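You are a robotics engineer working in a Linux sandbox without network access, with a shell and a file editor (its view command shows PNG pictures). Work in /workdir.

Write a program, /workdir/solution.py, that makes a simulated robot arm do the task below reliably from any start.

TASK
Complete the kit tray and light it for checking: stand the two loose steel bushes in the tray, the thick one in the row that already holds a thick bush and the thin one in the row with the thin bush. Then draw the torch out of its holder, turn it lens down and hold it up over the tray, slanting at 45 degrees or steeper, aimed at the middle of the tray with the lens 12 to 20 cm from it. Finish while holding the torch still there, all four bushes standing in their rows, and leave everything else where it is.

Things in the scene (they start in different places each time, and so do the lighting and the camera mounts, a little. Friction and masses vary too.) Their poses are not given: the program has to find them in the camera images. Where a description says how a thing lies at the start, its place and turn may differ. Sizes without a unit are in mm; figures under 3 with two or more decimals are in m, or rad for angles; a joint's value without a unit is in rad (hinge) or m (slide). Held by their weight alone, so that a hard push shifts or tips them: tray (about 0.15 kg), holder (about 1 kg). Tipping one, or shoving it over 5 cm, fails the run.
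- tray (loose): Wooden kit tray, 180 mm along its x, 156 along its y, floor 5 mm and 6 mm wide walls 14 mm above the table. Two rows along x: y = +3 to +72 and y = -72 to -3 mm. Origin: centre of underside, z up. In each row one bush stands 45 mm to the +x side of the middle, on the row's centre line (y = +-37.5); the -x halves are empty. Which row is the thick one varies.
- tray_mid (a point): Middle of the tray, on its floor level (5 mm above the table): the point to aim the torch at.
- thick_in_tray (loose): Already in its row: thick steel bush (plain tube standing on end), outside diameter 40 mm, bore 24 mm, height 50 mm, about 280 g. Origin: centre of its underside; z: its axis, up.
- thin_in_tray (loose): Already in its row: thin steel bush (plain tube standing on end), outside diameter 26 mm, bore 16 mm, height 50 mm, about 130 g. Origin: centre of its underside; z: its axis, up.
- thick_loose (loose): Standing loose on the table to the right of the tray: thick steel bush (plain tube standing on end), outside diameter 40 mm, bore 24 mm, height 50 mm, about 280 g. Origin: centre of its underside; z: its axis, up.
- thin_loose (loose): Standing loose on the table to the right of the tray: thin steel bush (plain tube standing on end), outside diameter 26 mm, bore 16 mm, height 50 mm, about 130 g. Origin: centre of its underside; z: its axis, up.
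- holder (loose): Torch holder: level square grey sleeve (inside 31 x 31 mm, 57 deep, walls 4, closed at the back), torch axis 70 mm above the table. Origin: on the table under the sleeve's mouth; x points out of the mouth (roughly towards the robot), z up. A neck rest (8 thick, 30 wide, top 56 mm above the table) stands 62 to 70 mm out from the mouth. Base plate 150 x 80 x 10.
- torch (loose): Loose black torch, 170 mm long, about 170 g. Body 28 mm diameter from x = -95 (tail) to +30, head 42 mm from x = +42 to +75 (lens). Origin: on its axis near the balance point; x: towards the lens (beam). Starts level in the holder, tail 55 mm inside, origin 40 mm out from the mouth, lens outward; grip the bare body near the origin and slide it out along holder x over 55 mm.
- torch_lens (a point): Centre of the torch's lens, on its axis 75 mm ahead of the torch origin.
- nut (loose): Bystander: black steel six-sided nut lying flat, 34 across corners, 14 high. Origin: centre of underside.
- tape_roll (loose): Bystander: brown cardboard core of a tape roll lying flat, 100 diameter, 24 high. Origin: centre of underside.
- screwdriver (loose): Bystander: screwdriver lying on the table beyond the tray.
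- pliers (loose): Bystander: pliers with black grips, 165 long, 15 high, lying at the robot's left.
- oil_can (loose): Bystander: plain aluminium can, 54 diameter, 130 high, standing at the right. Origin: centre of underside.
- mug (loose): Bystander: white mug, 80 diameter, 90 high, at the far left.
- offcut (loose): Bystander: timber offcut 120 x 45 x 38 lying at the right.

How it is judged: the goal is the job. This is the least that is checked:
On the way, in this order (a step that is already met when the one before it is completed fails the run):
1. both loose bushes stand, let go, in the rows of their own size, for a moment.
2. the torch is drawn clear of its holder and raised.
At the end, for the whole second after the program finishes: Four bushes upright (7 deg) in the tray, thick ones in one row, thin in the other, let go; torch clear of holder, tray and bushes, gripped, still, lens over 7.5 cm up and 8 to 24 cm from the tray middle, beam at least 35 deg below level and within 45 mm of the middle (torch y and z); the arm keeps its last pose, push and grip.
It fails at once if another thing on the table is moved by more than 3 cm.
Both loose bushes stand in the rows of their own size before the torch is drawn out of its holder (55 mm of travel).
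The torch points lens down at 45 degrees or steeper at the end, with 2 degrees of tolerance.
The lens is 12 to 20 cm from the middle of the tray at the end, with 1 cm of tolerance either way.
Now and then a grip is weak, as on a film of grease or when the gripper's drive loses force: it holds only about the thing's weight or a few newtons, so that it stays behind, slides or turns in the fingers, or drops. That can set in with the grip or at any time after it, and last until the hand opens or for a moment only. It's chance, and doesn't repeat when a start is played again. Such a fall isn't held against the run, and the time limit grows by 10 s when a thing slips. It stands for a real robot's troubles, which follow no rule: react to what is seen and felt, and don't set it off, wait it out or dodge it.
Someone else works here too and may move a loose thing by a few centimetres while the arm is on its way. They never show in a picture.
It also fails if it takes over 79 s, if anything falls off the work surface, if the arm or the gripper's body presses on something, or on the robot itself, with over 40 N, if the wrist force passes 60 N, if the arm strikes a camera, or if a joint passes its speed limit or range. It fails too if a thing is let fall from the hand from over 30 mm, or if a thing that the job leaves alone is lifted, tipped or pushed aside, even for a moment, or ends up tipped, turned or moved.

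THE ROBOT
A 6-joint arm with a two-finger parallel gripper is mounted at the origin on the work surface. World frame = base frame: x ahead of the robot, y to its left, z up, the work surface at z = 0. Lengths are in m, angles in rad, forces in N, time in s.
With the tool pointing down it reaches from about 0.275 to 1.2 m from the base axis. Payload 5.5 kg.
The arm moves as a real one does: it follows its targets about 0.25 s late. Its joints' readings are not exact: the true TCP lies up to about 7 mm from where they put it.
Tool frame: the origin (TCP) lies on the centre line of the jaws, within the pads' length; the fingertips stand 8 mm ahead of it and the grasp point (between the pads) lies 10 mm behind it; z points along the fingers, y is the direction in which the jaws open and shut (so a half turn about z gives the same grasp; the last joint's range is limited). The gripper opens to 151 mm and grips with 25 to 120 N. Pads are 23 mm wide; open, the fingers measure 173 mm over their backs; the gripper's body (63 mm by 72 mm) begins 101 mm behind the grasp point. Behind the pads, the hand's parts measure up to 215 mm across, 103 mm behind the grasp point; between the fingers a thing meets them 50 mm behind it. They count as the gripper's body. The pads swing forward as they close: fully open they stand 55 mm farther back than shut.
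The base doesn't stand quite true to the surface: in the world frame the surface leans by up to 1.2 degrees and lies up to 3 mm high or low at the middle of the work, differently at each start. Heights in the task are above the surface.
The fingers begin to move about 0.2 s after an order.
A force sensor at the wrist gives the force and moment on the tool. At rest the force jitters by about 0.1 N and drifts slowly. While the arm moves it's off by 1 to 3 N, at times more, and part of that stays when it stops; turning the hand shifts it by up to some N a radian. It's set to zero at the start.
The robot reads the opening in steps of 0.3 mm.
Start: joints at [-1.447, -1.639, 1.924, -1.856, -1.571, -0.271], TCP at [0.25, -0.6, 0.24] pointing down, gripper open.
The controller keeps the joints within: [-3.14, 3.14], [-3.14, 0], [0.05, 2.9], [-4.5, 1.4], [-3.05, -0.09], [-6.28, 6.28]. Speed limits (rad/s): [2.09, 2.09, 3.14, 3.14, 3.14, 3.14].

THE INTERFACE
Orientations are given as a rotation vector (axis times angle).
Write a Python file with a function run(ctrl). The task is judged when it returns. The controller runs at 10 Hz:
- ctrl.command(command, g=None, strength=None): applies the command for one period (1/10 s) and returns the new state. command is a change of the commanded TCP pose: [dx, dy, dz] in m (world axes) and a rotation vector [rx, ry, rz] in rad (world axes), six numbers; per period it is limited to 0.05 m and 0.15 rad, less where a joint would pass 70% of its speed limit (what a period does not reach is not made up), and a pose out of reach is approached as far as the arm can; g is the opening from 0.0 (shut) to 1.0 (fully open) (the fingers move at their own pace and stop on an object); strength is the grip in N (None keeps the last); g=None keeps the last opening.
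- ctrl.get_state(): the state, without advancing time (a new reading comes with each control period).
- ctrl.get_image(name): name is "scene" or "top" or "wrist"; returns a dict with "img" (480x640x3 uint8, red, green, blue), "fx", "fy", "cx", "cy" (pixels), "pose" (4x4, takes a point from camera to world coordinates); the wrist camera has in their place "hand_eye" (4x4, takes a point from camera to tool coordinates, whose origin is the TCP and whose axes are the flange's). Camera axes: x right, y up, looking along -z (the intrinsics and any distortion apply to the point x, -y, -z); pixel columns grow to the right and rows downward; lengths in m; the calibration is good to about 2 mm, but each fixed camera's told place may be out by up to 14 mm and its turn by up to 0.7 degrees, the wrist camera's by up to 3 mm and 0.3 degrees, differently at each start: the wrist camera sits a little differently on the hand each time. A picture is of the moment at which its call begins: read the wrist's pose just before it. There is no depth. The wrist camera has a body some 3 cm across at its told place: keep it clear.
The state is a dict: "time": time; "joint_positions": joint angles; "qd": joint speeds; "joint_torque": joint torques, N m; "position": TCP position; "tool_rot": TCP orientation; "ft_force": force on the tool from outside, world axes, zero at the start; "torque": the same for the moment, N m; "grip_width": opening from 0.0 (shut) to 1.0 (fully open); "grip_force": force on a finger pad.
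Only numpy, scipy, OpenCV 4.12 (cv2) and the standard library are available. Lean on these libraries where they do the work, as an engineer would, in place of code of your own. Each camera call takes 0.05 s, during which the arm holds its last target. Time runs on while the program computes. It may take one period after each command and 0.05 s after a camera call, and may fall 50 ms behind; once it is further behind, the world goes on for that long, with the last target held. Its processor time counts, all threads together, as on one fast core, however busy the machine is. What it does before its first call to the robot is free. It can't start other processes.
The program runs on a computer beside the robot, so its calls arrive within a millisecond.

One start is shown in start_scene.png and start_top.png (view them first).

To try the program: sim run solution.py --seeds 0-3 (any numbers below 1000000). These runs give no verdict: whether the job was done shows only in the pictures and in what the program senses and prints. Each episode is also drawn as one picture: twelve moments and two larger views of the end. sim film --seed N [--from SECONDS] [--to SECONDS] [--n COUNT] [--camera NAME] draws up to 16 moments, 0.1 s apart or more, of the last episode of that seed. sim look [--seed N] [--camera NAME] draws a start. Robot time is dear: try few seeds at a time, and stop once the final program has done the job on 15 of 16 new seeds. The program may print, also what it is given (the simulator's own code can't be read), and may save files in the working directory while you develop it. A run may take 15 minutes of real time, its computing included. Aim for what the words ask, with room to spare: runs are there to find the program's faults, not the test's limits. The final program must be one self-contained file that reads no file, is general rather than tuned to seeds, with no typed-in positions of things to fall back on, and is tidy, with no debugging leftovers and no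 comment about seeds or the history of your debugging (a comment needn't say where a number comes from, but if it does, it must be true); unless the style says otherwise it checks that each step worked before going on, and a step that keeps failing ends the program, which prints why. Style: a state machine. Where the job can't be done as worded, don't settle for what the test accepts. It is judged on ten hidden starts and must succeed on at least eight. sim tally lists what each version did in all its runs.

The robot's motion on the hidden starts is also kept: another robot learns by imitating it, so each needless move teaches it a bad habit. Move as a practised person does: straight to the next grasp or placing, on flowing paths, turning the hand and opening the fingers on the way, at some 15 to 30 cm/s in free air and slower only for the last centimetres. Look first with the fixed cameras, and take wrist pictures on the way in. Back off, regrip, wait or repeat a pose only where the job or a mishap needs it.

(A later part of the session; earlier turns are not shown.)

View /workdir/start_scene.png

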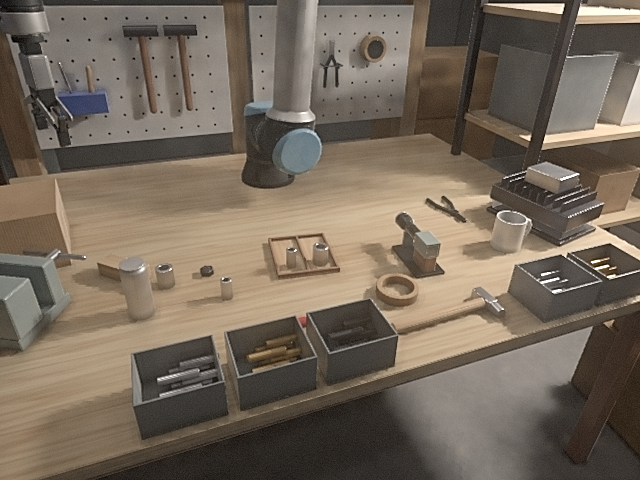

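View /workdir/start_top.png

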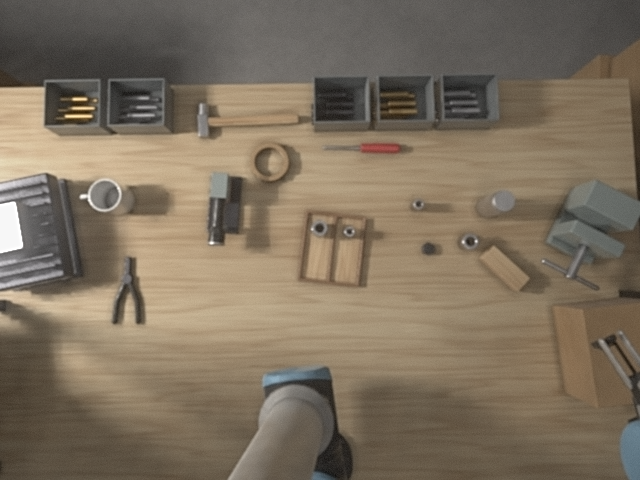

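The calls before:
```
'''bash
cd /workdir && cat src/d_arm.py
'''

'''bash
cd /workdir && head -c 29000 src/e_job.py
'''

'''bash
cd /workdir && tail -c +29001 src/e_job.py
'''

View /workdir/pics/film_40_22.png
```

```text

# ---------------------------------------------------------------- moving the arm

PERIOD = 0.1
CRUISE, ACCELERATION, BRAKING = 0.30, 0.7, 0.4
TURN_RADIUS = 0.26  # a radian of turning counts as this much travel
GRIP_FORCE = 40.0
SAFE_GAP = 0.02
FINGER_RISE = 0.042  # takes the fingers off the top of what they held
WRIST_LENGTH = 0.39  # from the TCP back to the wrist's centre


def finger_points(opening):
    """Points that enclose the pads, the links and the gripper's nose, in the tool frame."""
    pad, link = opening / 2 + 0.011, opening / 2 + 0.034
    return np.vstack([box_points([-0.012, 0.012], [-pad, pad], [0.008, -0.02]),
                      box_points([-0.02, 0.02], [-link, 0, link], [-0.045, -0.08]),
                      box_points([-0.036, 0.036], [-0.045, 0, 0.045], [-0.11, -0.15])])


def hand_points(opening):
    """The same for the whole hand, with its camera."""
    return np.vstack([finger_points(opening),
                      box_points([-0.045, 0.045], [-0.045, 0.045], [-0.2, -0.27]),
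                      box_points([0.105], [-0.015, 0.03], [-0.195, -0.235])])


def clearance(poses, points, obstacles):
    """The least distance from points of the tool frame, at any of the poses, to the obstacles."""
    world = apply_each(np.array(poses), points).reshape(-1, 3)
    world = world[world[:, 2] < CAN_HEIGHT + 2 * SAFE_GAP]
    if not len(world):
        return np.inf
    low, high = world[:, :2].min(axis=0) - 0.08, world[:, :2].max(axis=0) + 0.08
    near = obstacles[np.all((obstacles[:, :2] > low) & (obstacles[:, :2] < high), axis=1)]
    beside = cdist(world[:, :2], near[:, :2]) - near[:, 2]
    above = world[:, 2:] - near[:, 3]
    gaps = np.where(above > 0, np.hypot(np.maximum(beside, 0), above), np.maximum(beside, above))
    return gaps.min(initial=np.inf)


class Route:
    """A smooth path from a pose to a goal that may be corrected on the way.

    The path is a B-spline through the corners given. The hand turns between turn_after metres
    from the start and turn_before metres from the end.
    """

    def __init__(self, start, corners, goal, turn_after=0.0, turn_before=0.0):
        control = np.array([start[:3, 3], *corners, goal[:3, 3]])
        degree = min(2, len(control) - 1)
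        knots = np.r_[[0] * degree, np.linspace(0, 1, len(control) - degree + 1), [1] * degree]
        points = BSpline(knots, control, degree)(np.linspace(0, 1, 300))
        steps = np.linalg.norm(np.diff(points, axis=0), axis=1) + 1e-9
        run = np.r_[0, np.cumsum(steps)]
        squeeze = min(1.0, 0.7 * run[-1] / max(turn_after + turn_before, 1e-9))
        share = np.interp(run, [turn_after * squeeze, run[-1] - turn_before * squeeze], [0, 1])
        share = 0.5 * share + 0.5 * share ** 2 * (3 - 2 * share)
        self.turn = turn_between(start, goal)
        turning = np.diff(share) * np.linalg.norm(self.turn) * TURN_RADIUS
        self.marks = np.r_[0, np.cumsum(np.hypot(steps, turning))]
        self.samples = np.c_[points, share]
        self.start, self.planned, self.goal = start, goal, goal
        self.length, self.done = self.marks[-1], 0.0
        self.shift, self.twist, self.drift = np.zeros(3), np.zeros(3), np.zeros(3)
        self.speed_limit = CRUISE
        self.stop_short = 0.0  # wait this far from the end until it is set back to zero

    def at(self, mark):
        *position, share = (np.interp(mark, self.marks, column) for column in self.samples.T)
        return displaced(self.start, position - self.start[:3, 3], share * self.turn)

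    def poses(self):
        return [self.at(mark) for mark in np.linspace(0, self.length, int(self.length / 0.02) + 2)]

    @property
    def left(self):
        return self.length - self.done

    @property
    def uncorrected(self):
        """The part of the goal's correction that the path has not taken up yet."""
        return self.goal[:3, 3] - self.planned[:3, 3] - self.shift

    @property
    def untwisted(self):
        return turn_between(self.planned, self.goal) - self.twist

    @property
    def waiting(self):
        return self.stop_short > 0 and self.left <= self.stop_short + 1e-6

    @property
    def finished(self):
        return (self.left < 1e-6 and np.linalg.norm(self.uncorrected) < 0.0007
                and np.linalg.norm(self.untwisted) < 0.01)

    def advance(self, speed):
        """Go on by one period from the given speed; returns the new pose and speed."""
        room = max(self.left - self.stop_short, 0.0)
        braking = np.sqrt(2 * BRAKING * room + (BRAKING * PERIOD / 2) ** 2) - BRAKING * PERIOD / 2
        limit = max(self.speed_limit, speed - ACCELERATION * PERIOD)
        speed = min(speed + ACCELERATION * PERIOD, limit, max(braking, 0.02), room / PERIOD)
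        self.done += speed * PERIOD
        wanted = limited(0.6 * self.uncorrected, 0.015)
        self.drift += limited(wanted - self.drift, 0.006)
        self.shift += self.drift
        self.twist += limited(0.6 * self.untwisted, 0.06)
        return displaced(self.at(self.done), self.shift, self.twist), speed


def arch(start, goal, rise, drop, points, obstacles):
    """The lowest route that leaves and arrives vertically and clears the obstacles.

    rise and drop are the lengths of its straight ends; points are what must keep clear.
    """
    a, b = start[:3, 3], goal[:3, 3]
    if distance(a[:2], b[:2]) < 0.03 and not rise and a[2] > b[2] + drop:
        return Route(start, [[*b[:2], a[2]], b + Z * (drop - 0.02)], goal, 0.0, drop)
    needed = min(SAFE_GAP, *(clearance([pose], points, obstacles) - 0.004 for pose in (start, goal)))
    for extra in (0.02, 0.045, 0.075, 0.11, 0.16):
        arrival = b[2] + drop + extra
        if rise:
            top = max(a[2] + rise + extra, arrival)
            corners = [a + Z * max(rise - 0.02, rise / 3), [*a[:2], top]]
        else:
            top, corners = max(arrival, (a[2] + arrival) / 2), []
        corners += [[*b[:2], top], b + Z * (drop - 0.02)]
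        route = Route(start, corners, goal, rise, drop + 0.02)
        if clearance(route.poses(), points, obstacles) >= needed:
            break
    return route


class Arm:
    """The robot: keeps the commanded pose, and takes pictures with the pose they belong to."""

    def __init__(self, ctrl):
        self.ctrl = ctrl
        self.state = ctrl.get_state()
        self.commanded = self.pose
        self.speed = 0.0
        self.opening_order = FULL_OPENING
        self.camera_skew = 0.0  # how far along the jaws the wrist camera sees things amiss
        self.periods_unseen = 0
        self.free_height = 0.0  # above it the fingers are clear of what they last held

    @property
    def pose(self):
        pose = np.eye(4)
        pose[:3, :3] = Rotation.from_rotvec(self.state["tool_rot"]).as_matrix()
        pose[:3, 3] = self.state["position"]
        return pose

    @property
    def opening(self):
        return self.state["grip_width"] * FULL_OPENING

    @property
    def force(self):
        return np.array(self.state["ft_force"])

    @property
    def lag(self):
        return distance(self.state["position"], self.commanded[:3, 3])

    @property
    def rise_needed(self):
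        return max(0.0, self.free_height - self.commanded[2, 3])

    def step(self, pose=None):
        """One control period towards a pose; without one the arm keeps its target."""
        if pose is None:
            pose, self.speed = self.commanded, 0.0
        change = np.r_[pose[:3, 3] - self.commanded[:3, 3], turn_between(self.commanded, pose)]
        self.state = self.ctrl.command(change, g=self.opening_order / FULL_OPENING,
                                       strength=GRIP_FORCE)
        self.commanded = pose
        self.periods_unseen += 1

    def advance(self, route):
        pose, self.speed = route.advance(self.speed)
        self.step(pose)

    def travel(self, route):
        """Follow a route, yielding after each period a wrist picture, or None if none is due."""
        while not route.finished:
            self.advance(route)
            yield self.look() if self.periods_unseen >= 2 else None

    def go(self, route):
        """Follow a route without looking, and come to rest."""
        while not route.finished:
            self.advance(route)
        self.settle(0.002)

    def wait(self, periods):
        for _ in range(periods):
            self.step()

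    def settle(self, within):
        """Let the arm catch up with its target."""
        self.speed = 0.0
        for _ in range(12):
            if self.lag <= within:
                return
            self.step()

    def halt(self):
        """Stop where the arm now is, rather than at the target that it lags behind."""
        for _ in range(2):
            self.step(displaced(self.commanded,
                                limited(0.6 * (self.pose[:3, 3] - self.commanded[:3, 3]), 0.02)))
        self.speed = 0.0

    def lower_to_touch(self, lead, floor):
        """Go down until the load touches, but not below floor; returns whether it touched.

        The target stays only lead below the arm, which limits both the pace and the push.
        """
        free = min(self.force[2], 2.0)
        for _ in range(80):
            height = self.pose[2, 3]
            if self.force[2] > free + 4.0:
                return True
            if height < floor + 0.001:
                break
            free = min(free + 0.3, 0.5 * (free + self.force[2]))
            self.step_to_height(min(self.commanded[2, 3], max(height - lead, floor)))
        return False

    def step_to_height(self, height):
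        self.step(displaced(self.commanded, (height - self.commanded[2, 3]) * Z))

    def grip(self, ease=0.0):
        """Close the fingers until they press or stop.

        The pads swing forward as they close; rising by ease each period keeps them from
        driving the thing into the bench.
        """
        self.opening_order = 0.0
        for period in range(20):
            before = self.opening
            self.step_to_height(self.commanded[2, 3] + ease * (period < 4))
            stalled = period >= 5 and before - self.opening < 0.0005
            if stalled or self.state["grip_force"] > 0.75 * GRIP_FORCE:
                break
        self.free_height = self.commanded[2, 3] + FINGER_RISE

    def holds(self, radius):
        """Whether the fingers stand as on a round thing of that radius; the pads give a little."""
        return -0.008 < self.opening - 2 * radius < 0.004

    @property
    def grips_firmly(self):
        return self.state["grip_force"] > 0.6 * GRIP_FORCE

    def release(self, opening):
        """Stop pushing, open the fingers, and return as soon as they are off the thing."""
        free = min(self.opening + 0.006, opening - 0.001)
        self.opening_order = opening
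        height = self.pose[2, 3] if self.force[2] > 3 else self.commanded[2, 3]
        self.free_height = height + FINGER_RISE
        for _ in range(15):
            self.step_to_height(height)
            if self.opening >= free:
                return
        raise JobFailed("the fingers do not open")

    def look(self):
        self.state = self.ctrl.get_state()
        self.periods_unseen = 0
        shot, tool = self.ctrl.get_image("wrist"), self.pose
        camera = tool @ displaced(np.array(shot["hand_eye"]), -self.camera_skew * Y)
        return View(shot, camera, apply(tool, finger_points(self.opening)))

    def look_fixed(self, name):
        shot = self.ctrl.get_image(name)
        return View(shot, np.array(shot["pose"]))
```

```text

# ---------------------------------------------------------------- the job

BUSH_GRIP_DEPTH = 0.023  # of the TCP below a standing bush's top
RIGHTING_LEAN = np.pi / 4  # the hand leans so either way to stand a fallen bush up
ENTRY = 0.042  # this far above a grasp the fingertips are still clear of the thing
DRAW_SPEED = 0.11
TORCH_LOOK_HEIGHT = 0.26
BEAM_SLANT, LENS_RANGE = np.radians(56), 0.16
MAX_RETRIES = 3


class State(Enum):
    SURVEY = auto()
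    CHOOSE = auto()
    REACH_BUSH = auto()
    GRIP_BUSH = auto()
    CARRY_BUSH = auto()
    SET_DOWN = auto()
    REACH_TORCH = auto()
    GRIP_TORCH = auto()
    DRAW_TORCH = auto()
    AIM_TORCH = auto()
    CHECK_AIM = auto()
    DONE = auto()
    # These are entered only after a mishap.
    FIND_BUSH = auto()
    LIFT_BUSH_CLEAR = auto()
    INSPECT_TRAY = auto()
    FIND_TORCH = auto()
    LAY_TORCH_DOWN = auto()


@dataclass(eq=False)
class Bush:
    """A bush still to be seated. The track is its top's centre, or its middle if it lies."""
    size: str
    track: Track
    lying_yaw: float | None = None

    @property
    def radius(self):
        return BUSH_RADII[self.size][1]

    @property
    def lying(self):
        return self.lying_yaw is not None

    @property
    def set_down_gap(self):
        """The last part of setting it down, which goes by touch."""
        return 0.012 if self.lying else 0.003


class Job:
    """The state machine: each state is the method of its name and returns the next state."""

    def __init__(self, ctrl):
        self.arm = Arm(ctrl)
        self.retries = Counter()
        self.tray = None  # its pose
        self.rows = {}  # size: y of its row in the tray
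        self.filled = {(size, SEAT_X) for size in BUSH_RADII}  # seats, as (size, x in the tray)
        self.seated = {}  # size: track of the bush that stood in the tray from the start
        self.tray_disturbed = False
        self.tray_picture = None  # the scene camera's view of the full tray, and its pose then
        self.loose = []
        self.bush = None  # the one in work
        self.picked_from = None  # the pose of its top before it was gripped
        self.seat = None  # where it goes
        self.resisted = set()  # sizes of the lying bushes that the fingers could not get round
        self.lifted_clear = set()  # sizes of those that were then moved to the free bench
        self.holder = None  # the pose of the torch when seated in it
        self.torch = None  # its pose when not in the hand, None if it is lost
        self.torch_seated = True
        self.torch_grip_lift = 0.0
        self.held = None  # the pose of the thing in the hand, in the tool frame
        self.lost_at = None
        self.bystanders = None
        self.surveyed = {}  # name: (x, y) by the top camera
        self.offsets = {"none": np.zeros(2)}  # name: what the wrist camera added to that
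        self.levels = {}  # name: the point of the bench that it stood on

    def run(self):
        state = State.SURVEY
        while state is not State.DONE:
            if state is not State.CHOOSE:
                self.say(state.name)
            state = getattr(self, state.name.lower())()

    def say(self, text):
        print(f"{self.arm.state['time']:5.1f} s  {text}")

    def retry(self, trouble, state):
        """Note a step that failed and go to the state that mends it, unless it keeps failing."""
        self.retries[trouble] += 1
        if self.retries[trouble] > MAX_RETRIES:
            raise JobFailed(f"{trouble}, {self.retries[trouble]} times")
        self.say(trouble)
        return state

    # ------------------------------------------------------------ what is known of the bench

    @property
    def surface(self):
        return self.tray[2, 3]

    @property
    def survey_error(self):
        """What to add to the top camera's places; a median, as a thing may have been moved."""
        return np.r_[np.median(list(self.offsets.values()), axis=0), 0.0]

    def note_sighting(self, name, position, height):
        """Learn from where the wrist camera found a surveyed thing, height above the bench."""
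        if name in self.surveyed:
            self.offsets[name] = position[:2] - self.surveyed[name]
            self.levels[name] = position - height * Z

    def level_at(self, place):
        """The height of the bench at a place, from the heights measured nearest to it."""
        levels = np.array(list(self.levels.values()) or [np.zeros(3)])
        weights = 1 / (np.sum((levels[:, :2] - place[:2]) ** 2, axis=1) + 0.03 ** 2)
        return np.average(levels[:, 2], weights=weights)

    def seat_top(self, size, x, tray=None):
        """Where the top of a bush is when it stands on a seat."""
        tray = self.tray if tray is None else tray
        return apply(tray, [x, self.rows[size], TRAY_FLOOR + BUSH_HEIGHT])

    def is_seated(self, top):
        return any(distance(top[:2], self.seat_top(*seat)[:2]) < 0.015 for seat in self.filled)

    def obstacles(self, holder=True):
        """Everything that stands on the bench, except the bush in work."""
        parts = [self.bystanders + np.r_[self.survey_error, 0.0]]
        parts += [columns(self.seat_top(*seat)[:2], BUSH_RADII[seat[0]][1], 0.055)
                  for seat in self.filled]
        parts += [columns(bush.track.position[:2], *((0.028, 2 * bush.radius + TRAY_FLOOR)
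                                                     if bush.lying else (bush.radius, 0.055)))
                  for bush in self.loose if bush is not self.bush]
        if holder:
            reach = 0.06 if self.torch_seated else 0.03
            line = apply(self.holder, np.outer(np.linspace(-0.09, reach, 7), X))
            parts.append(columns(line[:, :2], 0.025, 0.092))
        return np.vstack(parts) + [0.0, 0.0, 0.0, self.surface]

    def see_tray(self, view):
        """Update the tray's pose from a wrist picture; returns whether the tray was seen."""
        if not view.shows(self.tray[:3, 3], 30):
            return False
        score, walls = match_tray(view, self.surface, around(self.tray[:3, 3], 0.18),
                                  fan(heading(self.tray), 15, 3), 0.003, shade=0.2)
        if score < 0.25:
            return False
        tops = {size: sight_standing(view, size, self.seat_top(size, SEAT_X, walls), 0.012)
                for size in BUSH_RADII}
        seen = [size for size in tops if tops[size]]
        if not seen and score < 0.42:
            return False
        # The bushes that came with the tray give its height, and the two together its place.
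        self.tray = walls
        for size in seen:
            self.seated[size].update(tops[size][0], view.eye)
        thick, thin = self.seated["thick"], self.seated["thin"]
        height = np.average([thick.position[2], thin.position[2]],
                            weights=[1 / thick.covariance[2, 2], 1 / thin.covariance[2, 2]])
        self.tray[2, 3] = height - TRAY_FLOOR - BUSH_HEIGHT
        across = (thick.position - thin.position) * np.sign(self.rows["thick"])
        tray = make_pose([*(thick.position + thin.position)[:2] / 2, self.surface],
                         np.arctan2(-across[0], across[1])) @ make_pose(-SEAT_X * X)
        if len(seen) == 2 and distance(tray[:3, 3], self.tray[:3, 3]) < 0.006:
            self.tray = tray
        self.note_sighting("tray", self.tray[:3, 3], 0.0)
        return True

    def scene_error(self, at):
        """What the scene camera adds to places near a pose, in that pose's upright plane.

        It is what the camera added to the tray, which the wrist camera had just measured.
        """
        view, tray = self.tray_picture
        score, seen = match_tray(view, tray[2, 3], around(tray[:3, 3], 0.19),
                                 fan(heading(tray), 6, 3), 0.003)
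        ray, normal, error = at[:3, 3] - view.eye, at[:3, 1], (seen - tray)[:3, 3]
        error = error - ray * (error @ normal) / (ray @ normal)
        return error * (score > 0.3 and np.linalg.norm(error) < 0.04)

    # ------------------------------------------------------------ shared moves

    def easiest(self, poses, opening, preferred_yaw, room=0.024):
        """Of several hand poses, the one with room for the hand, good reach and little turning."""
        points, obstacles = hand_points(opening), self.obstacles()
        now = heading(self.arm.commanded)

        def cost(pose):
            wrist = apply(pose, -WRIST_LENGTH * Z)
            cramped = max(0.0, 0.33 - np.hypot(*wrist[:2])) + max(0.0, abs(wrist[1]) - 0.58)
            wound_up = abs(now + wrap(heading(pose) - now)) > 3.3
            return (100 * max(0.0, room - clearance([pose], points, obstacles)) + 40 * cramped
                    + 3 * wound_up + 0.3 * abs(wrap(heading(pose) - preferred_yaw)))

        return min(poses, key=cost)

    def reach(self, grasp, opening, obstacles, sight, by_touch):
        """Go to a grasp, correcting it by sight(view, left); returns whether the hand got there.

        The fingers go down around the thing only if it is in sight and lined up. For a thing
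        that has fallen, and may lie on or against anything, they go that last part by touch.
        """
        arm, points = self.arm, hand_points(opening)
        hover = 0.0
        if by_touch:
            hover = 0.025 if clearance([grasp], points, obstacles) > 0.008 else 0.055
        entry = max(ENTRY - hover, 0.005)
        route = arch(arm.commanded, displaced(grasp, hover * Z), arm.rise_needed,
                     entry + 0.015, points, obstacles)
        unseen, waited = np.inf, 0
        for view in arm.travel(route):
            if arm.pose[2, 3] > arm.free_height - 0.015 or route.left < entry + 0.08:
                arm.opening_order = opening
            if view:
                grasp = sight(view, route.left + hover)
                unseen = unseen + 1 if grasp is None else 0
                route.goal = route.goal if grasp is None else displaced(grasp, hover * Z)
            amiss = np.linalg.norm(route.uncorrected[:2]) + 0.05 * np.linalg.norm(route.untwisted)
            if route.left > entry - 1e-6:
                route.stop_short = entry if unseen > 1 or amiss > 0.006 else 0.0
                waited += route.waiting
            if waited > 15 or (route.left < entry - 1e-6 and amiss > 0.012) or arm.force[2] > 12:
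                arm.halt()
                return False
        if by_touch:
            height = route.goal[2, 3] - hover
            if arm.lower_to_touch(0.0035, height):
                arm.step_to_height(arm.pose[2, 3] + 0.001)
                return arm.pose[2, 3] < height + 0.0065
        return True

    def look_down_on(self, place, height):
        """Bring the wrist camera over a place, which then shows clear of the fingers."""
        arm = self.arm
        yaw = np.clip(heading(arm.commanded), -1.0, 1.0)
        goal = hand_pose([*place[:2], self.surface + height], yaw) @ make_pose(-0.07 * X)
        radius = np.hypot(*goal[:2, 3])
        goal[:2, 3] *= np.clip(radius, 0.3, 0.9) / radius
        here = arm.commanded[:3, 3]
        arm.go(Route(arm.commanded, [[*here[:2], max(here[2], goal[2, 3])]], goal, 0.05))

    def vantages(self, place, height):
        """Move from one viewpoint to the next about a place, yielding the spot looked at."""
        for offset in ((0, 0), (0.14, 0), (0.06, 0.22), (-0.13, 0), (0.06, -0.22), (0.26, 0)):
            spot = np.r_[np.clip(place[:2] + offset, WORK_AREA[0], WORK_AREA[1] - 0.08), 0.0]
            self.look_down_on(spot, height)
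            yield spot

    def free_spot(self, yaw, half_length, half_width):
        """A hand pose on the nearest bare patch of the bench in front of the robot."""
        tray = apply(self.tray, box_points([-0.06, 0, 0.06], [-0.05, 0.05], [0.0]))
        obstacles = np.vstack([self.obstacles(), columns(tray[:, :2], 0.04, 0.055)])
        patch = box_points(np.linspace(-1, 1, 9) * half_length, np.linspace(-1, 1, 5) * half_width, [0])
        places = product(np.arange(0.22, 0.47, 0.03), np.arange(-0.3, 0.45, 0.04))
        spots = [hand_pose([x, y, self.surface], yaw) for x, y in places if np.hypot(x, y) > 0.35]
        spot = min(spots, key=lambda pose: distance(pose[:2, 3], self.arm.commanded[:2, 3])
                   + 30 * max(0.0, 0.03 - clearance([pose], patch, obstacles)))
        spot[2, 3] = self.level_at(spot[:3, 3])
        return spot

    def note_fall(self, position):
        self.lost_at = position
        self.tray_disturbed |= distance(position[:2], self.tray[:2, 3]) < 0.17

    # ------------------------------------------------------------ planning

    def survey(self):
        """Find the tray, the bushes, the holder and the bystanders in the top picture."""
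        view = self.arm.look_fixed("top")
        score, self.tray = match_tray(view, 0.0, WORK_AREA * [1, 0.65], fan(0.0, 44, 4), 0.003)
        if score < 0.35:
            return self.retry("the tray is not in the top picture", State.SURVEY)
        left = np.array([[WORK_AREA[0, 0], 0.0], WORK_AREA[1] + 0.04])
        score, self.holder = match_holder(view, 0.0, left, fan(np.pi, 48, 4))
        if score < 0.45:
            return self.retry("the torch holder is not in the top picture", State.SURVEY)
        self.torch = self.holder

        def thickness(y):
            seat = apply(self.tray, [SEAT_X, y, 0.0])
            return ring_scores(Plan(view, 0.055, around(seat, 0.02), 0.002), "thick").max()

        thick_row = max((ROW_Y, -ROW_Y), key=thickness)
        self.rows = {"thick": thick_row, "thin": -thick_row}
        self.seated = {size: Track(self.seat_top(size, SEAT_X)) for size in BUSH_RADII}

        plan = Plan(view, BUSH_HEIGHT, [WORK_AREA[0] + [0.02, 0.09], [0.76, self.tray[1, 3]]], 0.002)
        self.loose = []
        for size in BUSH_RADII:
            for score, xy in plan.peaks(ring_scores(plan, size), 8, 0.03):
                in_tray = np.all(np.abs(apply(np.linalg.inv(self.tray), [*xy, 0])[:2]) < TRAY_HALF)
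                taken = any(distance(xy, bush.track.position[:2]) < 0.03 for bush in self.loose)
                if score > 0.12 and not in_tray and not taken:
                    self.loose.append(Bush(size, Track([*xy, BUSH_HEIGHT])))
                    self.surveyed[size] = xy
                    break
            else:
                return self.retry(f"the loose {size} bush is not in the top picture", State.SURVEY)

        self.surveyed.update(tray=self.tray[:2, 3].copy(), holder=self.holder[:2, 3].copy())
        tops = [track.position for track in (*self.seated.values(), *(b.track for b in self.loose))]
        self.bystanders = map_bystanders(view, self.tray, self.holder, tops)
        self.lost_at = self.tray[:3, 3] - 0.2 * Y
        return State.CHOOSE

    def choose(self):
        """Decide what is next: the nearest bush that is needed, and then the torch."""
        if self.tray_disturbed:
            return State.INSPECT_TRAY
        empty = [seat for seat in product(BUSH_RADII, (-SEAT_X, SEAT_X)) if seat not in self.filled]
        if not empty:
            self.bush = None
            return State.FIND_TORCH if self.torch is None else State.REACH_TORCH
        for seat in empty:
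            if not any(bush.size == seat[0] for bush in self.loose):
                self.seat = seat
                return State.FIND_BUSH

        def blocked(bush, seat):
            return any(distance(other.track.position[:2], self.seat_top(*seat)[:2])
                       < bush.radius + 0.032 for other in self.loose if other is not bush)

        self.bush, self.seat = min(
            ((bush, seat) for bush in self.loose for seat in empty if seat[0] == bush.size),
            key=lambda pair: (blocked(*pair),
                              distance(pair[0].track.position, self.arm.commanded[:3, 3])))
        if self.bush.lying and (blocked(self.bush, self.seat) or self.is_wedged(self.bush)):
            return State.LIFT_BUSH_CLEAR
        return State.REACH_BUSH

    # ------------------------------------------------------------ the bushes

    def bush_grasp(self, yaw):
        """The hand's pose for the bush in work, and that bush's top in the tool frame."""
        bush, position = self.bush, self.bush.track.position
        if not bush.lying:
            hand = hand_pose(position - BUSH_GRIP_DEPTH * Z, yaw)
            return hand, np.linalg.inv(hand) @ make_pose(position, yaw)
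        # Held so, it comes upright when the hand leans as far the other way.
        yaw = yaw + wrap(2 * (bush.lying_yaw - yaw)) / 2
        top = make_pose(position, yaw, -np.pi / 2) @ make_pose(BUSH_HEIGHT / 2 * Z)
        hand = hand_pose(apply(top, -0.022 * Z) + 0.004 * Z, yaw, -RIGHTING_LEAN)
        return hand, np.linalg.inv(hand) @ top

    def is_wedged(self, bush):
        """Whether a lying bush leaves no room for the fingers at its sides, or has resisted once."""
        points, obstacles = hand_points(2 * bush.radius + 0.016), self.obstacles()
        room = max(clearance([self.bush_grasp(bush.lying_yaw + flip)[0]], points, obstacles)
                   for flip in (0.0, np.pi))
        return (room < 0.002 or bush.size in self.resisted) and bush.size not in self.lifted_clear

    def reach_bush(self):
        arm, bush = self.arm, self.bush
        opening = 2 * bush.radius + (0.016 if bush.lying else 0.028)
        if bush.size in self.surveyed and bush.size not in self.offsets:
            bush.track = Track(np.r_[self.surveyed[bush.size], self.surface + BUSH_HEIGHT]
                               + self.survey_error)

        def best_yaw(preferred):
            yaws = bush.lying_yaw + np.array([0, np.pi]) if bush.lying else fan(preferred, 90, 10)
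            return heading(self.easiest([self.bush_grasp(y)[0] for y in yaws], opening, preferred))

        low = arm.commanded[2, 3] < self.surface + 0.2
        yaw = best_yaw(heading(arm.commanded if low and not bush.lying else self.tray))
        planned_at = bush.track.position

        def sight(view, left):
            nonlocal yaw, planned_at
            if bush.lying:
                pose = sight_lying(view, bush.size, bush.track.position, 0.02,
                                   fan(bush.lying_yaw, 12, 12))
                if pose is not None and left > 0.05:
                    bush.track.update(pose[:3, 3], view.eye)
                    bush.lying_yaw = heading(pose)
                return self.bush_grasp(yaw)[0]
            tops = [top for top in sight_standing(view, bush.size, bush.track.position, 0.075)
                    if not self.is_seated(top)]
            if not tops:
                return None
            bush.track.update(tops[0], view.eye)
            self.note_sighting(bush.size, bush.track.position, BUSH_HEIGHT)
            if distance(bush.track.position, planned_at) > 0.012 and left > 0.05:
                yaw, planned_at = best_yaw(yaw), bush.track.position
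            return self.bush_grasp(yaw)[0]

        if not self.reach(self.bush_grasp(yaw)[0], opening, self.obstacles(), sight, bush.lying):
            if bush.lying:
                self.resisted.add(bush.size)
            self.forget_bush(bush.track.position)
            return self.retry(f"the hand did not get to the {bush.size} bush", State.FIND_BUSH)
        hand, top = self.bush_grasp(yaw)
        self.picked_from = hand @ top
        return State.GRIP_BUSH

    def forget_bush(self, last_place):
        self.loose.remove(self.bush)
        self.surveyed.pop(self.bush.size, None)
        self.lost_at = last_place

    def grip_bush(self):
        arm, bush = self.arm, self.bush
        arm.settle(0.012)
        arm.grip(ease=0.0002 if bush.lying else 0.0007)
        self.held = np.linalg.inv(arm.pose) @ self.picked_from
        self.held[1, 3] = 0.0
        if not arm.holds(bush.radius):
            arm.release(2 * bush.radius + 0.02)
            self.forget_bush(bush.track.position)
            return self.retry(f"the fingers missed the {bush.size} bush", State.FIND_BUSH)
        if not arm.grips_firmly:
            arm.release(2 * bush.radius + 0.01)
            return self.retry(f"the grip on the {bush.size} bush is weak", State.GRIP_BUSH)
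        return State.CARRY_BUSH

    def held_bush_depth(self, view, expected):
        """How far ahead of the TCP the held bush's top seems to be, or None if it is not seen."""
        arm, top = self.arm, self.held.copy()
        top[2, 3] = expected
        top = sight_held_bush(view, self.bush.size, arm.pose @ top)
        if top is None:
            return None
        # The jaws centre the bush, so any offset seen along them is the camera's.
        _, aside, ahead = apply(np.linalg.inv(arm.pose), top[:3, 3])
        arm.camera_skew = np.clip(arm.camera_skew + 0.5 * aside, -0.005, 0.005)
        return ahead

    def carry_bush(self):
        arm, bush = self.arm, self.bush

        def placing(yaw):
            top = make_pose(self.seat_top(*self.seat) + bush.set_down_gap * Z, yaw)
            return top @ np.linalg.inv(self.held)

        if "tray" not in self.offsets:
            self.tray[:2, 3] = self.surveyed["tray"] + self.survey_error[:2]
        yaws = fan(heading(self.tray), 120 if bush.lying else 30, 15)
        yaw = heading(self.easiest([placing(y) for y in yaws], 2 * bush.radius + 0.02,
                                   heading(self.tray if bush.lying else arm.commanded), room=0.012))
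        rim = circle(8)[0] * bush.radius
        load = apply(self.held, np.vstack([rim, rim - BUSH_HEIGHT * Z]))
        route = arch(arm.commanded, placing(yaw), 0.05 if bush.lying else 0.03, 0.03,
                     np.vstack([hand_points(2 * bush.radius), load]), self.obstacles())
        depth = None if bush.lying else self.held_bush_depth(arm.look(), self.held[2, 3])
        depth = self.held[2, 3] if depth is None else depth
        grasp, seen, waited = arm.commanded, bush.lying, 0
        for view in arm.travel(route):
            if not arm.holds(bush.radius):
                return self.lose_bush()
            if not arm.grips_firmly and route.done < 0.03:
                arm.step(displaced(grasp, 0.5 * route.done * Z))
                arm.lower_to_touch(0.003, grasp[2, 3] - 0.002)
                arm.release(2 * bush.radius + 0.012)
                arm.go(Route(arm.commanded, [], grasp))
                return self.retry(f"the grip on the {bush.size} bush gave way", State.GRIP_BUSH)
            if view and not bush.lying:
                now = self.held_bush_depth(view, depth)
                if now is not None and now > depth + 0.004:
                    self.say(f"the bush slid {1000 * (now - depth):.0f} mm in the fingers")
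                    self.held[2, 3] += now - depth
                    depth = now
                seen |= self.see_tray(view)
                route.goal = placing(yaw)
            if route.left > 0.025 - 1e-6:
                route.stop_short = 0.0 if seen and np.linalg.norm(route.uncorrected) < 0.006 else 0.025
                waited += route.waiting
                if waited > 20:
                    raise JobFailed("the wrist camera does not find the tray")
            elif arm.force[2] > 8:
                break
        return State.SET_DOWN

    def lose_bush(self):
        arm, bush = self.arm, self.bush
        position = arm.pose[:3, 3]
        self.forget_bush(position)
        if distance(position[:2], bush.track.position[:2]) > 0.02:
            self.note_fall(position)
        arm.opening_order = 2 * bush.radius + 0.028
        arm.halt()
        return self.retry(f"the {bush.size} bush slipped out of the fingers", State.FIND_BUSH)

    def set_down(self):
        arm, bush = self.arm, self.bush
        floor = arm.commanded[2, 3] - bush.set_down_gap - 0.007
        arm.lower_to_touch(0.0028, floor)
        arm.release(2 * bush.radius + 0.022)
        self.forget_bush(self.seat_top(*self.seat))
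        if bush.lying:
            self.tray_disturbed = True
            return State.CHOOSE
        for _ in range(3):
            if sight_standing(arm.look(), bush.size, self.seat_top(*self.seat), 0.012):
                self.filled.add(self.seat)
                self.tray_picture = None
                return State.CHOOSE
            arm.step()
        self.tray_disturbed = True
        return self.retry(f"the {bush.size} bush is not seen on its seat", State.CHOOSE)

    def find_bush(self):
        """Look for a bush that was lost, first from where the hand is, and let it come to rest."""
        arm, size = self.arm, self.seat[0]

        def search(near, reach):
            view = arm.look()
            self.see_tray(view)
            level = self.level_at(near)
            for top in sight_standing(view, size, np.r_[near[:2], level + BUSH_HEIGHT], reach):
                if not self.is_seated(top):
                    bush = Bush(size, Track([*top[:2], level + BUSH_HEIGHT], 0.003))
                    bush.track.update(top, view.eye)
                    return bush
            if reach < 0.1:
                return None
            others = [(self.seat_top(*seat), BUSH_RADII[seat[0]][1]) for seat in self.filled]
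            others += [(other.track.position, other.radius + 0.004) for other in self.loose]
            middle = np.r_[near[:2], level + BUSH_RADII[size][1] + 0.002]
            pose = sight_lying(view, size, middle, reach, fan(0.0, 84, 12), others)
            if pose is None:
                return None
            in_tray = np.all(np.abs(apply(np.linalg.inv(self.tray), pose[:3, 3])[:2]) < TRAY_HALF)
            height = self.level_at(pose[:3, 3]) + BUSH_RADII[size][1] + TRAY_FLOOR * in_tray
            return Bush(size, Track([*pose[:2, 3], height], 0.001), heading(pose))

        def at_rest(near, reach):
            bush = search(near, reach)
            for _ in range(8):
                if bush is None:
                    break
                arm.wait(2)
                before, bush = bush, search(bush.track.position, reach)
                if bush and distance(bush.track.position[:2], before.track.position[:2]) < 0.003:
                    return bush
            return None

        arm.settle(0.003)
        bush = at_rest(self.lost_at, 0.06)
        spots = self.vantages(self.lost_at, 0.21)
        while bush is None:
            spot = next(spots, None)
            if spot is None:
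                raise JobFailed(f"the {size} bush is nowhere to be seen")
            bush = at_rest(spot, 0.27)
        self.loose.append(bush)
        if bush.lying:
            self.note_fall(bush.track.position)
        return State.CHOOSE

    def lift_bush_clear(self):
        """Take a lying bush by its ends and lay it on the free bench, where it can be stood up."""
        arm, bush = self.arm, self.bush
        self.tray_disturbed = True
        opening, place = BUSH_HEIGHT + 0.016, bush.track.position
        place = np.r_[place[:2], self.level_at(place) + 0.025]  # the tips clear the tray's walls
        grasps = [hand_pose(place, bush.lying_yaw + side * np.pi / 2) for side in (-1, 1)]
        grasp = self.easiest(grasps, opening, heading(arm.commanded))
        if self.reach(grasp, opening, self.obstacles(), lambda view, left: grasp, by_touch=True):
            arm.grip()
            above_bench = arm.pose[2, 3] - bush.track.position[2] + bush.radius
            spot = displaced(self.free_spot(0.0, 0.08, 0.08), (above_bench + 0.012) * Z)
            route = arch(arm.commanded, spot, 0.07, 0.04, hand_points(opening), self.obstacles())
            while not route.finished:
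                if not arm.holds(BUSH_HEIGHT / 2):
                    return self.lose_bush()
                arm.advance(route)
            arm.lower_to_touch(0.0028, spot[2, 3] - 0.018)
            arm.release(opening)
            place = spot[:3, 3]
        self.lifted_clear.add(bush.size)
        self.forget_bush(place)
        return self.retry(f"the {bush.size} bush lay too close to others", State.FIND_BUSH)

    def inspect_tray(self):
        """See which seats hold a standing bush of the right size."""
        arm = self.arm
        self.look_down_on(self.tray[:3, 3], 0.18)
        views = [arm.look(), arm.look()]
        if not any([self.see_tray(view) for view in views]):
            return self.retry("the wrist camera does not find the tray", State.INSPECT_TRAY)
        self.filled = {seat for seat in product(BUSH_RADII, (-SEAT_X, SEAT_X)) if any(
            sight_standing(view, seat[0], self.seat_top(*seat), 0.011) for view in views)}
        self.loose = [b for b in self.loose if b.lying or not self.is_seated(b.track.position)]
        self.tray_picture = arm.look_fixed("scene"), self.tray.copy()
        self.tray_disturbed = False
        self.lost_at = self.lost_at if self.torch is None else self.tray[:3, 3]
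        self.say(f"{len(self.filled)} bushes stand on their seats")
        return State.CHOOSE

    # --------------------------------------------------
```

```text
---------- the torch

    def torch_grasp(self):
        """Square on the torch's body with the camera over its tail.

        The TCP is on the axis, so that the fingertips pass above the holder's neck rest.
        """
        return self.torch @ hand_pose(self.torch_grip_lift * Z, np.pi)

    def tail_clearance(self, torch):
        """How far the torch's tail is out of the sleeve; infinite if it is not in line with it."""
        tail = apply(np.linalg.inv(self.holder) @ torch, TORCH_TAIL * X)
        return tail[0] - SLEEVE_MOUTH if np.linalg.norm(tail[1:]) < SLEEVE_HALF else np.inf

    def reach_torch(self):
        if self.torch_seated and "holder" not in self.offsets:
            place = np.r_[self.surveyed["holder"], self.surface + TORCH_AXIS_HEIGHT]
            self.torch = self.holder = make_pose(place + self.survey_error, heading(self.holder))
        # The track follows the point that the pictures fix best.
        mark = np.array([-0.05, 0.0, 0.015])
        track = Track(apply(self.torch, mark), 0.005)
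        in_sleeve = self.tail_clearance(self.torch) < 0

        def sight(view, left):
            if self.tray_picture is None and left < 0.15:
                self.tray_picture = self.arm.look_fixed("scene"), self.tray.copy()
            if not self.torch_seated:
                return self.torch_grasp()
            if not view.shows(self.torch[:3, 3]):
                return None
            torch = fit_holder(view, self.holder)
            torch = search_holder(view, self.holder) if torch is None else torch
            if torch is None:
                return None
            track.update(apply(torch, mark), view.eye)
            self.torch = self.holder = displaced(torch, track.position - apply(torch, mark))
            self.note_sighting("holder", self.holder[:3, 3], TORCH_AXIS_HEIGHT)
            return self.torch_grasp()

        opening = 2 * TORCH_BODY_RADIUS + (0.03 if in_sleeve else 0.022)
        obstacles = self.obstacles(holder=not in_sleeve)
        if self.reach(self.torch_grasp(), opening, obstacles, sight, by_touch=not in_sleeve):
            return State.GRIP_TORCH
        self.lost_at = self.torch[:3, 3]
        return self.retry("the hand did not get to the torch", State.FIND_TORCH)

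    def grip_torch(self):
        arm = self.arm
        arm.settle(0.006)
        arm.grip()
        self.held = np.linalg.inv(arm.commanded) @ self.torch
        if not arm.holds(TORCH_BODY_RADIUS):
            arm.release(0.055)
            self.lost_at = self.torch[:3, 3]
            return self.retry("the fingers missed the torch", State.FIND_TORCH)
        if not arm.grips_firmly:
            arm.release(0.04)
            return self.retry("the grip on the torch is weak", State.GRIP_TORCH)
        self.torch_seated = False
        return State.DRAW_TORCH if self.tail_clearance(self.torch) < 0.005 else State.AIM_TORCH

    def draw_torch(self):
        """Slide the torch out, watching that it comes with the fingers and the holder does not."""
        arm, gripped = self.arm, self.held
        stripe = torch_stripe(arm.look(), arm.pose @ gripped)
        out, start = self.holder[:3, 0], arm.commanded
        route = Route(start, [start[:3, 3] + 0.01 * out + 0.001 * Z],
                      displaced(start, 0.16 * out + 0.002 * Z))
        route.speed_limit = DRAW_SPEED
        slide, dragged = 0.0, 0.0
        for view in arm.travel(route):
            if view:
                slide = max(slide, stripe_slide(stripe, torch_stripe(view, arm.pose @ gripped)))
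                self.held = gripped @ make_pose(-slide * X)
                holder = fit_holder(view, self.holder, with_torch=False)
                if holder is not None:
                    dragged += (holder - self.holder)[:3, 3] @ out
                    self.holder = displaced(self.holder, (holder - self.holder)[:3, 3] @ out * out)
            clear = self.tail_clearance(arm.pose @ self.held)
            slipping = slide > 0.004 or not arm.holds(TORCH_BODY_RADIUS) or not arm.grips_firmly
            snagged = dragged > 0.005 or arm.force @ out < -12
            if snagged or (slipping and clear < -0.015):
                return self.leave_torch_in_holder(snagged)
            if clear > -0.003:
                return State.AIM_TORCH
        raise JobFailed("the torch does not come out of its holder")

    def leave_torch_in_holder(self, snagged):
        """Let go for a new grip, with the torch far enough in to lie steady."""
        arm = self.arm
        arm.halt()
        excess = self.tail_clearance(arm.commanded @ self.held) + 0.03
        if excess > 0:
            route = Route(arm.commanded, [], displaced(arm.commanded, -excess * self.holder[:3, 0]))
            route.speed_limit = DRAW_SPEED / 2
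            arm.go(route)
        arm.release(0.058)
        self.lost_at, self.torch = self.holder[:3, 3], None
        self.torch_grip_lift += 0.002 * snagged
        return self.retry("the holder came along with the torch" if snagged
                          else "the torch stayed behind in its holder", State.FIND_TORCH)

    def aim_pose(self, yaw):
        """The hand's pose that shines the torch on the middle of the tray, heading as yaw."""
        beam = make_pose(apply(self.tray, TRAY_FLOOR * Z), yaw, BEAM_SLANT)
        return beam @ make_pose(-(LENS_RANGE + TORCH_LENS) * X) @ np.linalg.inv(self.held)

    def aim_torch(self):
        """Raise the torch and swing it towards the tray, tipping it down on the way."""
        arm = self.arm
        here, torch = arm.commanded[:3, 3], arm.commanded @ self.held
        # Half-way between pointing at the robot and across it, as a hand that comes from the holder.
        towards = self.tray[:2, 3] - self.holder[:2, 3]
        goal = self.aim_pose(np.pi + 0.6 * wrap(np.arctan2(towards[1], towards[0]) - np.pi))
        if arm.speed:
            ahead = here + 0.015 * torch[:3, 0]
            route = Route(arm.commanded, [ahead, ahead + 0.12 * Z], goal, 0.05)
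        else:
            above = [*here[:2], max(here[2] + 0.1, goal[2, 3])]
            route = Route(arm.commanded, [here + 0.05 * Z, above], goal, 0.09)
        weak = 0
        while not route.finished:
            arm.advance(route)
            if self.torch_is_gone():
                return self.lose_torch()
            weak = 0 if arm.grips_firmly else weak + 1
            if weak > 3 and route.done > 0.08:
                arm.halt()
                return self.retry("the grip on the torch stays weak", State.LAY_TORCH_DOWN)
        return State.CHECK_AIM

    def torch_is_gone(self):
        return self.arm.opening < 2 * TORCH_BODY_RADIUS - 0.008

    def lose_torch(self):
        arm = self.arm
        self.note_fall(arm.pose[:3, 3])
        self.torch = None
        arm.opening_order = 0.055
        arm.halt()
        return self.retry("the torch slipped out of the fingers", State.FIND_TORCH)

    def measure_slipped_torch(self, seen):
        """Take the torch's place in the fingers from its pose as the scene camera saw it."""
        held = np.linalg.inv(self.arm.pose) @ displaced(seen, -self.scene_error(seen))
        # However it has slid and turned, its axis still passes between the pads.
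        aside = held[:3, 3] @ held[:3, 2]
        self.held = displaced(held, (np.clip(aside, -0.008, 0.008) - aside) * held[:3, 2])

    def check_aim(self):
        """See that the torch sits still in the hand and shines where it should."""
        arm = self.arm
        arm.settle(0.001)
        scene = arm.look_fixed("scene")
        picture, tray = self.tray_picture
        self.tray = displaced(tray, tray_shift(picture, scene, tray))
        expected = arm.pose @ self.held
        seen = sight_held_torch(scene, expected)
        turned = seen is not None and np.linalg.norm(turn_between(expected, seen)) > np.radians(4)
        if turned or not tail_is_at(arm.look(), expected):
            arm.wait(4)
            before, seen = seen, sight_held_torch(arm.look_fixed("scene"), expected)
            if self.torch_is_gone():
                return self.lose_torch()
            if before is None or seen is None:
                return self.retry("the torch is not seen in the hand", State.LAY_TORCH_DOWN)
            if max(distance(apply(before, x * X), apply(seen, x * X)) for x in (-0.09, 0.07)) > 0.004:
                return self.retry("the torch creeps in the fingers", State.LAY_TORCH_DOWN)
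            self.measure_slipped_torch(seen)
        if self.torch_is_gone():
            return self.lose_torch()
        if not arm.grips_firmly:
            return self.retry("the grip on the torch is weak", State.LAY_TORCH_DOWN)

        torch = arm.pose @ self.held
        middle = apply(np.linalg.inv(torch), apply(self.tray, TRAY_FLOOR * Z)) - TORCH_LENS * X
        dip, span, miss = slant(torch), np.linalg.norm(middle), np.hypot(*middle[1:])
        self.say(f"slant {np.degrees(dip):.0f} deg, lens {100 * span:.1f} cm from the tray's "
                 f"middle, beam {1000 * miss:.0f} mm off it")
        if abs(dip - BEAM_SLANT) < np.radians(5) and abs(span - LENS_RANGE) < 0.018 and miss < 0.02:
            return State.DONE
        goal = self.aim_pose(heading(torch))
        if goal[2, 2] > -np.cos(np.radians(78)):
            return self.retry("the torch has turned too far in the fingers", State.LAY_TORCH_DOWN)
        arm.go(Route(arm.commanded, [], goal))
        return self.retry("the aim had to be corrected", State.CHECK_AIM)

    def lay_torch_down(self):
        """Put a badly held torch on the free bench in front of the robot, to take it up afresh."""
        arm = self.arm
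        here, spot = arm.commanded[:3, 3], self.free_spot(heading(arm.commanded), 0.12, 0.035)
        # A torch that has turned in the fingers hangs lower, and touches with one end first.
        ends = apply(self.held, np.outer([TORCH_TAIL, TORCH_LENS], X))
        level = spot[2, 3]
        spot[2, 3] = level + max(ends[:, 2].max(), 0.0) + TORCH_HEAD_RADIUS + 0.03
        route = Route(arm.commanded, [[*spot[:2, 3], max(here[2], spot[2, 3] + 0.1)],
                                      spot[:3, 3] + 0.05 * Z], spot, 0.0, 0.06)
        while not route.finished and arm.force[2] < 8:
            route.speed_limit = CRUISE if route.left > 0.08 else 0.05
            arm.advance(route)
            if self.torch_is_gone():
                return self.lose_torch()
        arm.lower_to_touch(0.004, level + 0.014)
        arm.release(0.055)
        self.lost_at, self.torch = spot[:3, 3], None
        return State.FIND_TORCH

    def torch_in_holder(self, view):
        """The torch's pose if the picture shows it in the holder, else None."""
        if self.torch_seated:
            return search_holder(view, self.holder)
        holder = fit_holder(view, self.holder, with_torch=False)
        if holder is not None:
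            self.holder = displaced(holder, (self.holder - holder)[2, 3] * Z)
        return sight_half_drawn_torch(view, self.holder)

    def torch_on_bench(self, view, near):
        """The pose of the fallen torch, if the picture shows it, with a second one from aside."""
        arm, level = self.arm, self.level_at(near)
        rough = spot_fallen_torch(view, level, near, 0.22)
        if not rough:
            return None
        across = rough[0][:3, 1] * np.sign(rough[0][:3, 1] @ (near * [1, 1, 0]))
        self.look_down_on(rough[0][:3, 3] + 0.1 * across, TORCH_LOOK_HEIGHT)
        return fit_fallen_torch([view, arm.look()], level, rough)

    def find_torch(self):
        """Look for the torch, in its holder or about the place where it was lost."""
        in_holder = distance(self.lost_at, self.holder[:3, 3]) < 0.03
        for spot in self.vantages(self.lost_at, 0.17 if in_holder else TORCH_LOOK_HEIGHT):
            view = self.arm.look()
            self.torch = self.torch_in_holder(view) if in_holder else None
            if self.torch is not None:
                if self.torch_seated:
                    self.holder = self.torch
                    self.note_sighting("holder", self.holder[:3, 3], TORCH_AXIS_HEIGHT)
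                return State.CHOOSE
            self.torch = None if self.torch_seated else self.torch_on_bench(view, spot)
            if self.torch is not None:
                self.note_fall(self.torch[:3, 3])
                return State.CHOOSE
        raise JobFailed("the torch is nowhere to be seen")


def run(ctrl):
    job = Job(ctrl)
    try:
        job.run()
        job.say("DONE")
    except JobFailed as failure:
        job.say(f"STOPPED: {failure}")
```

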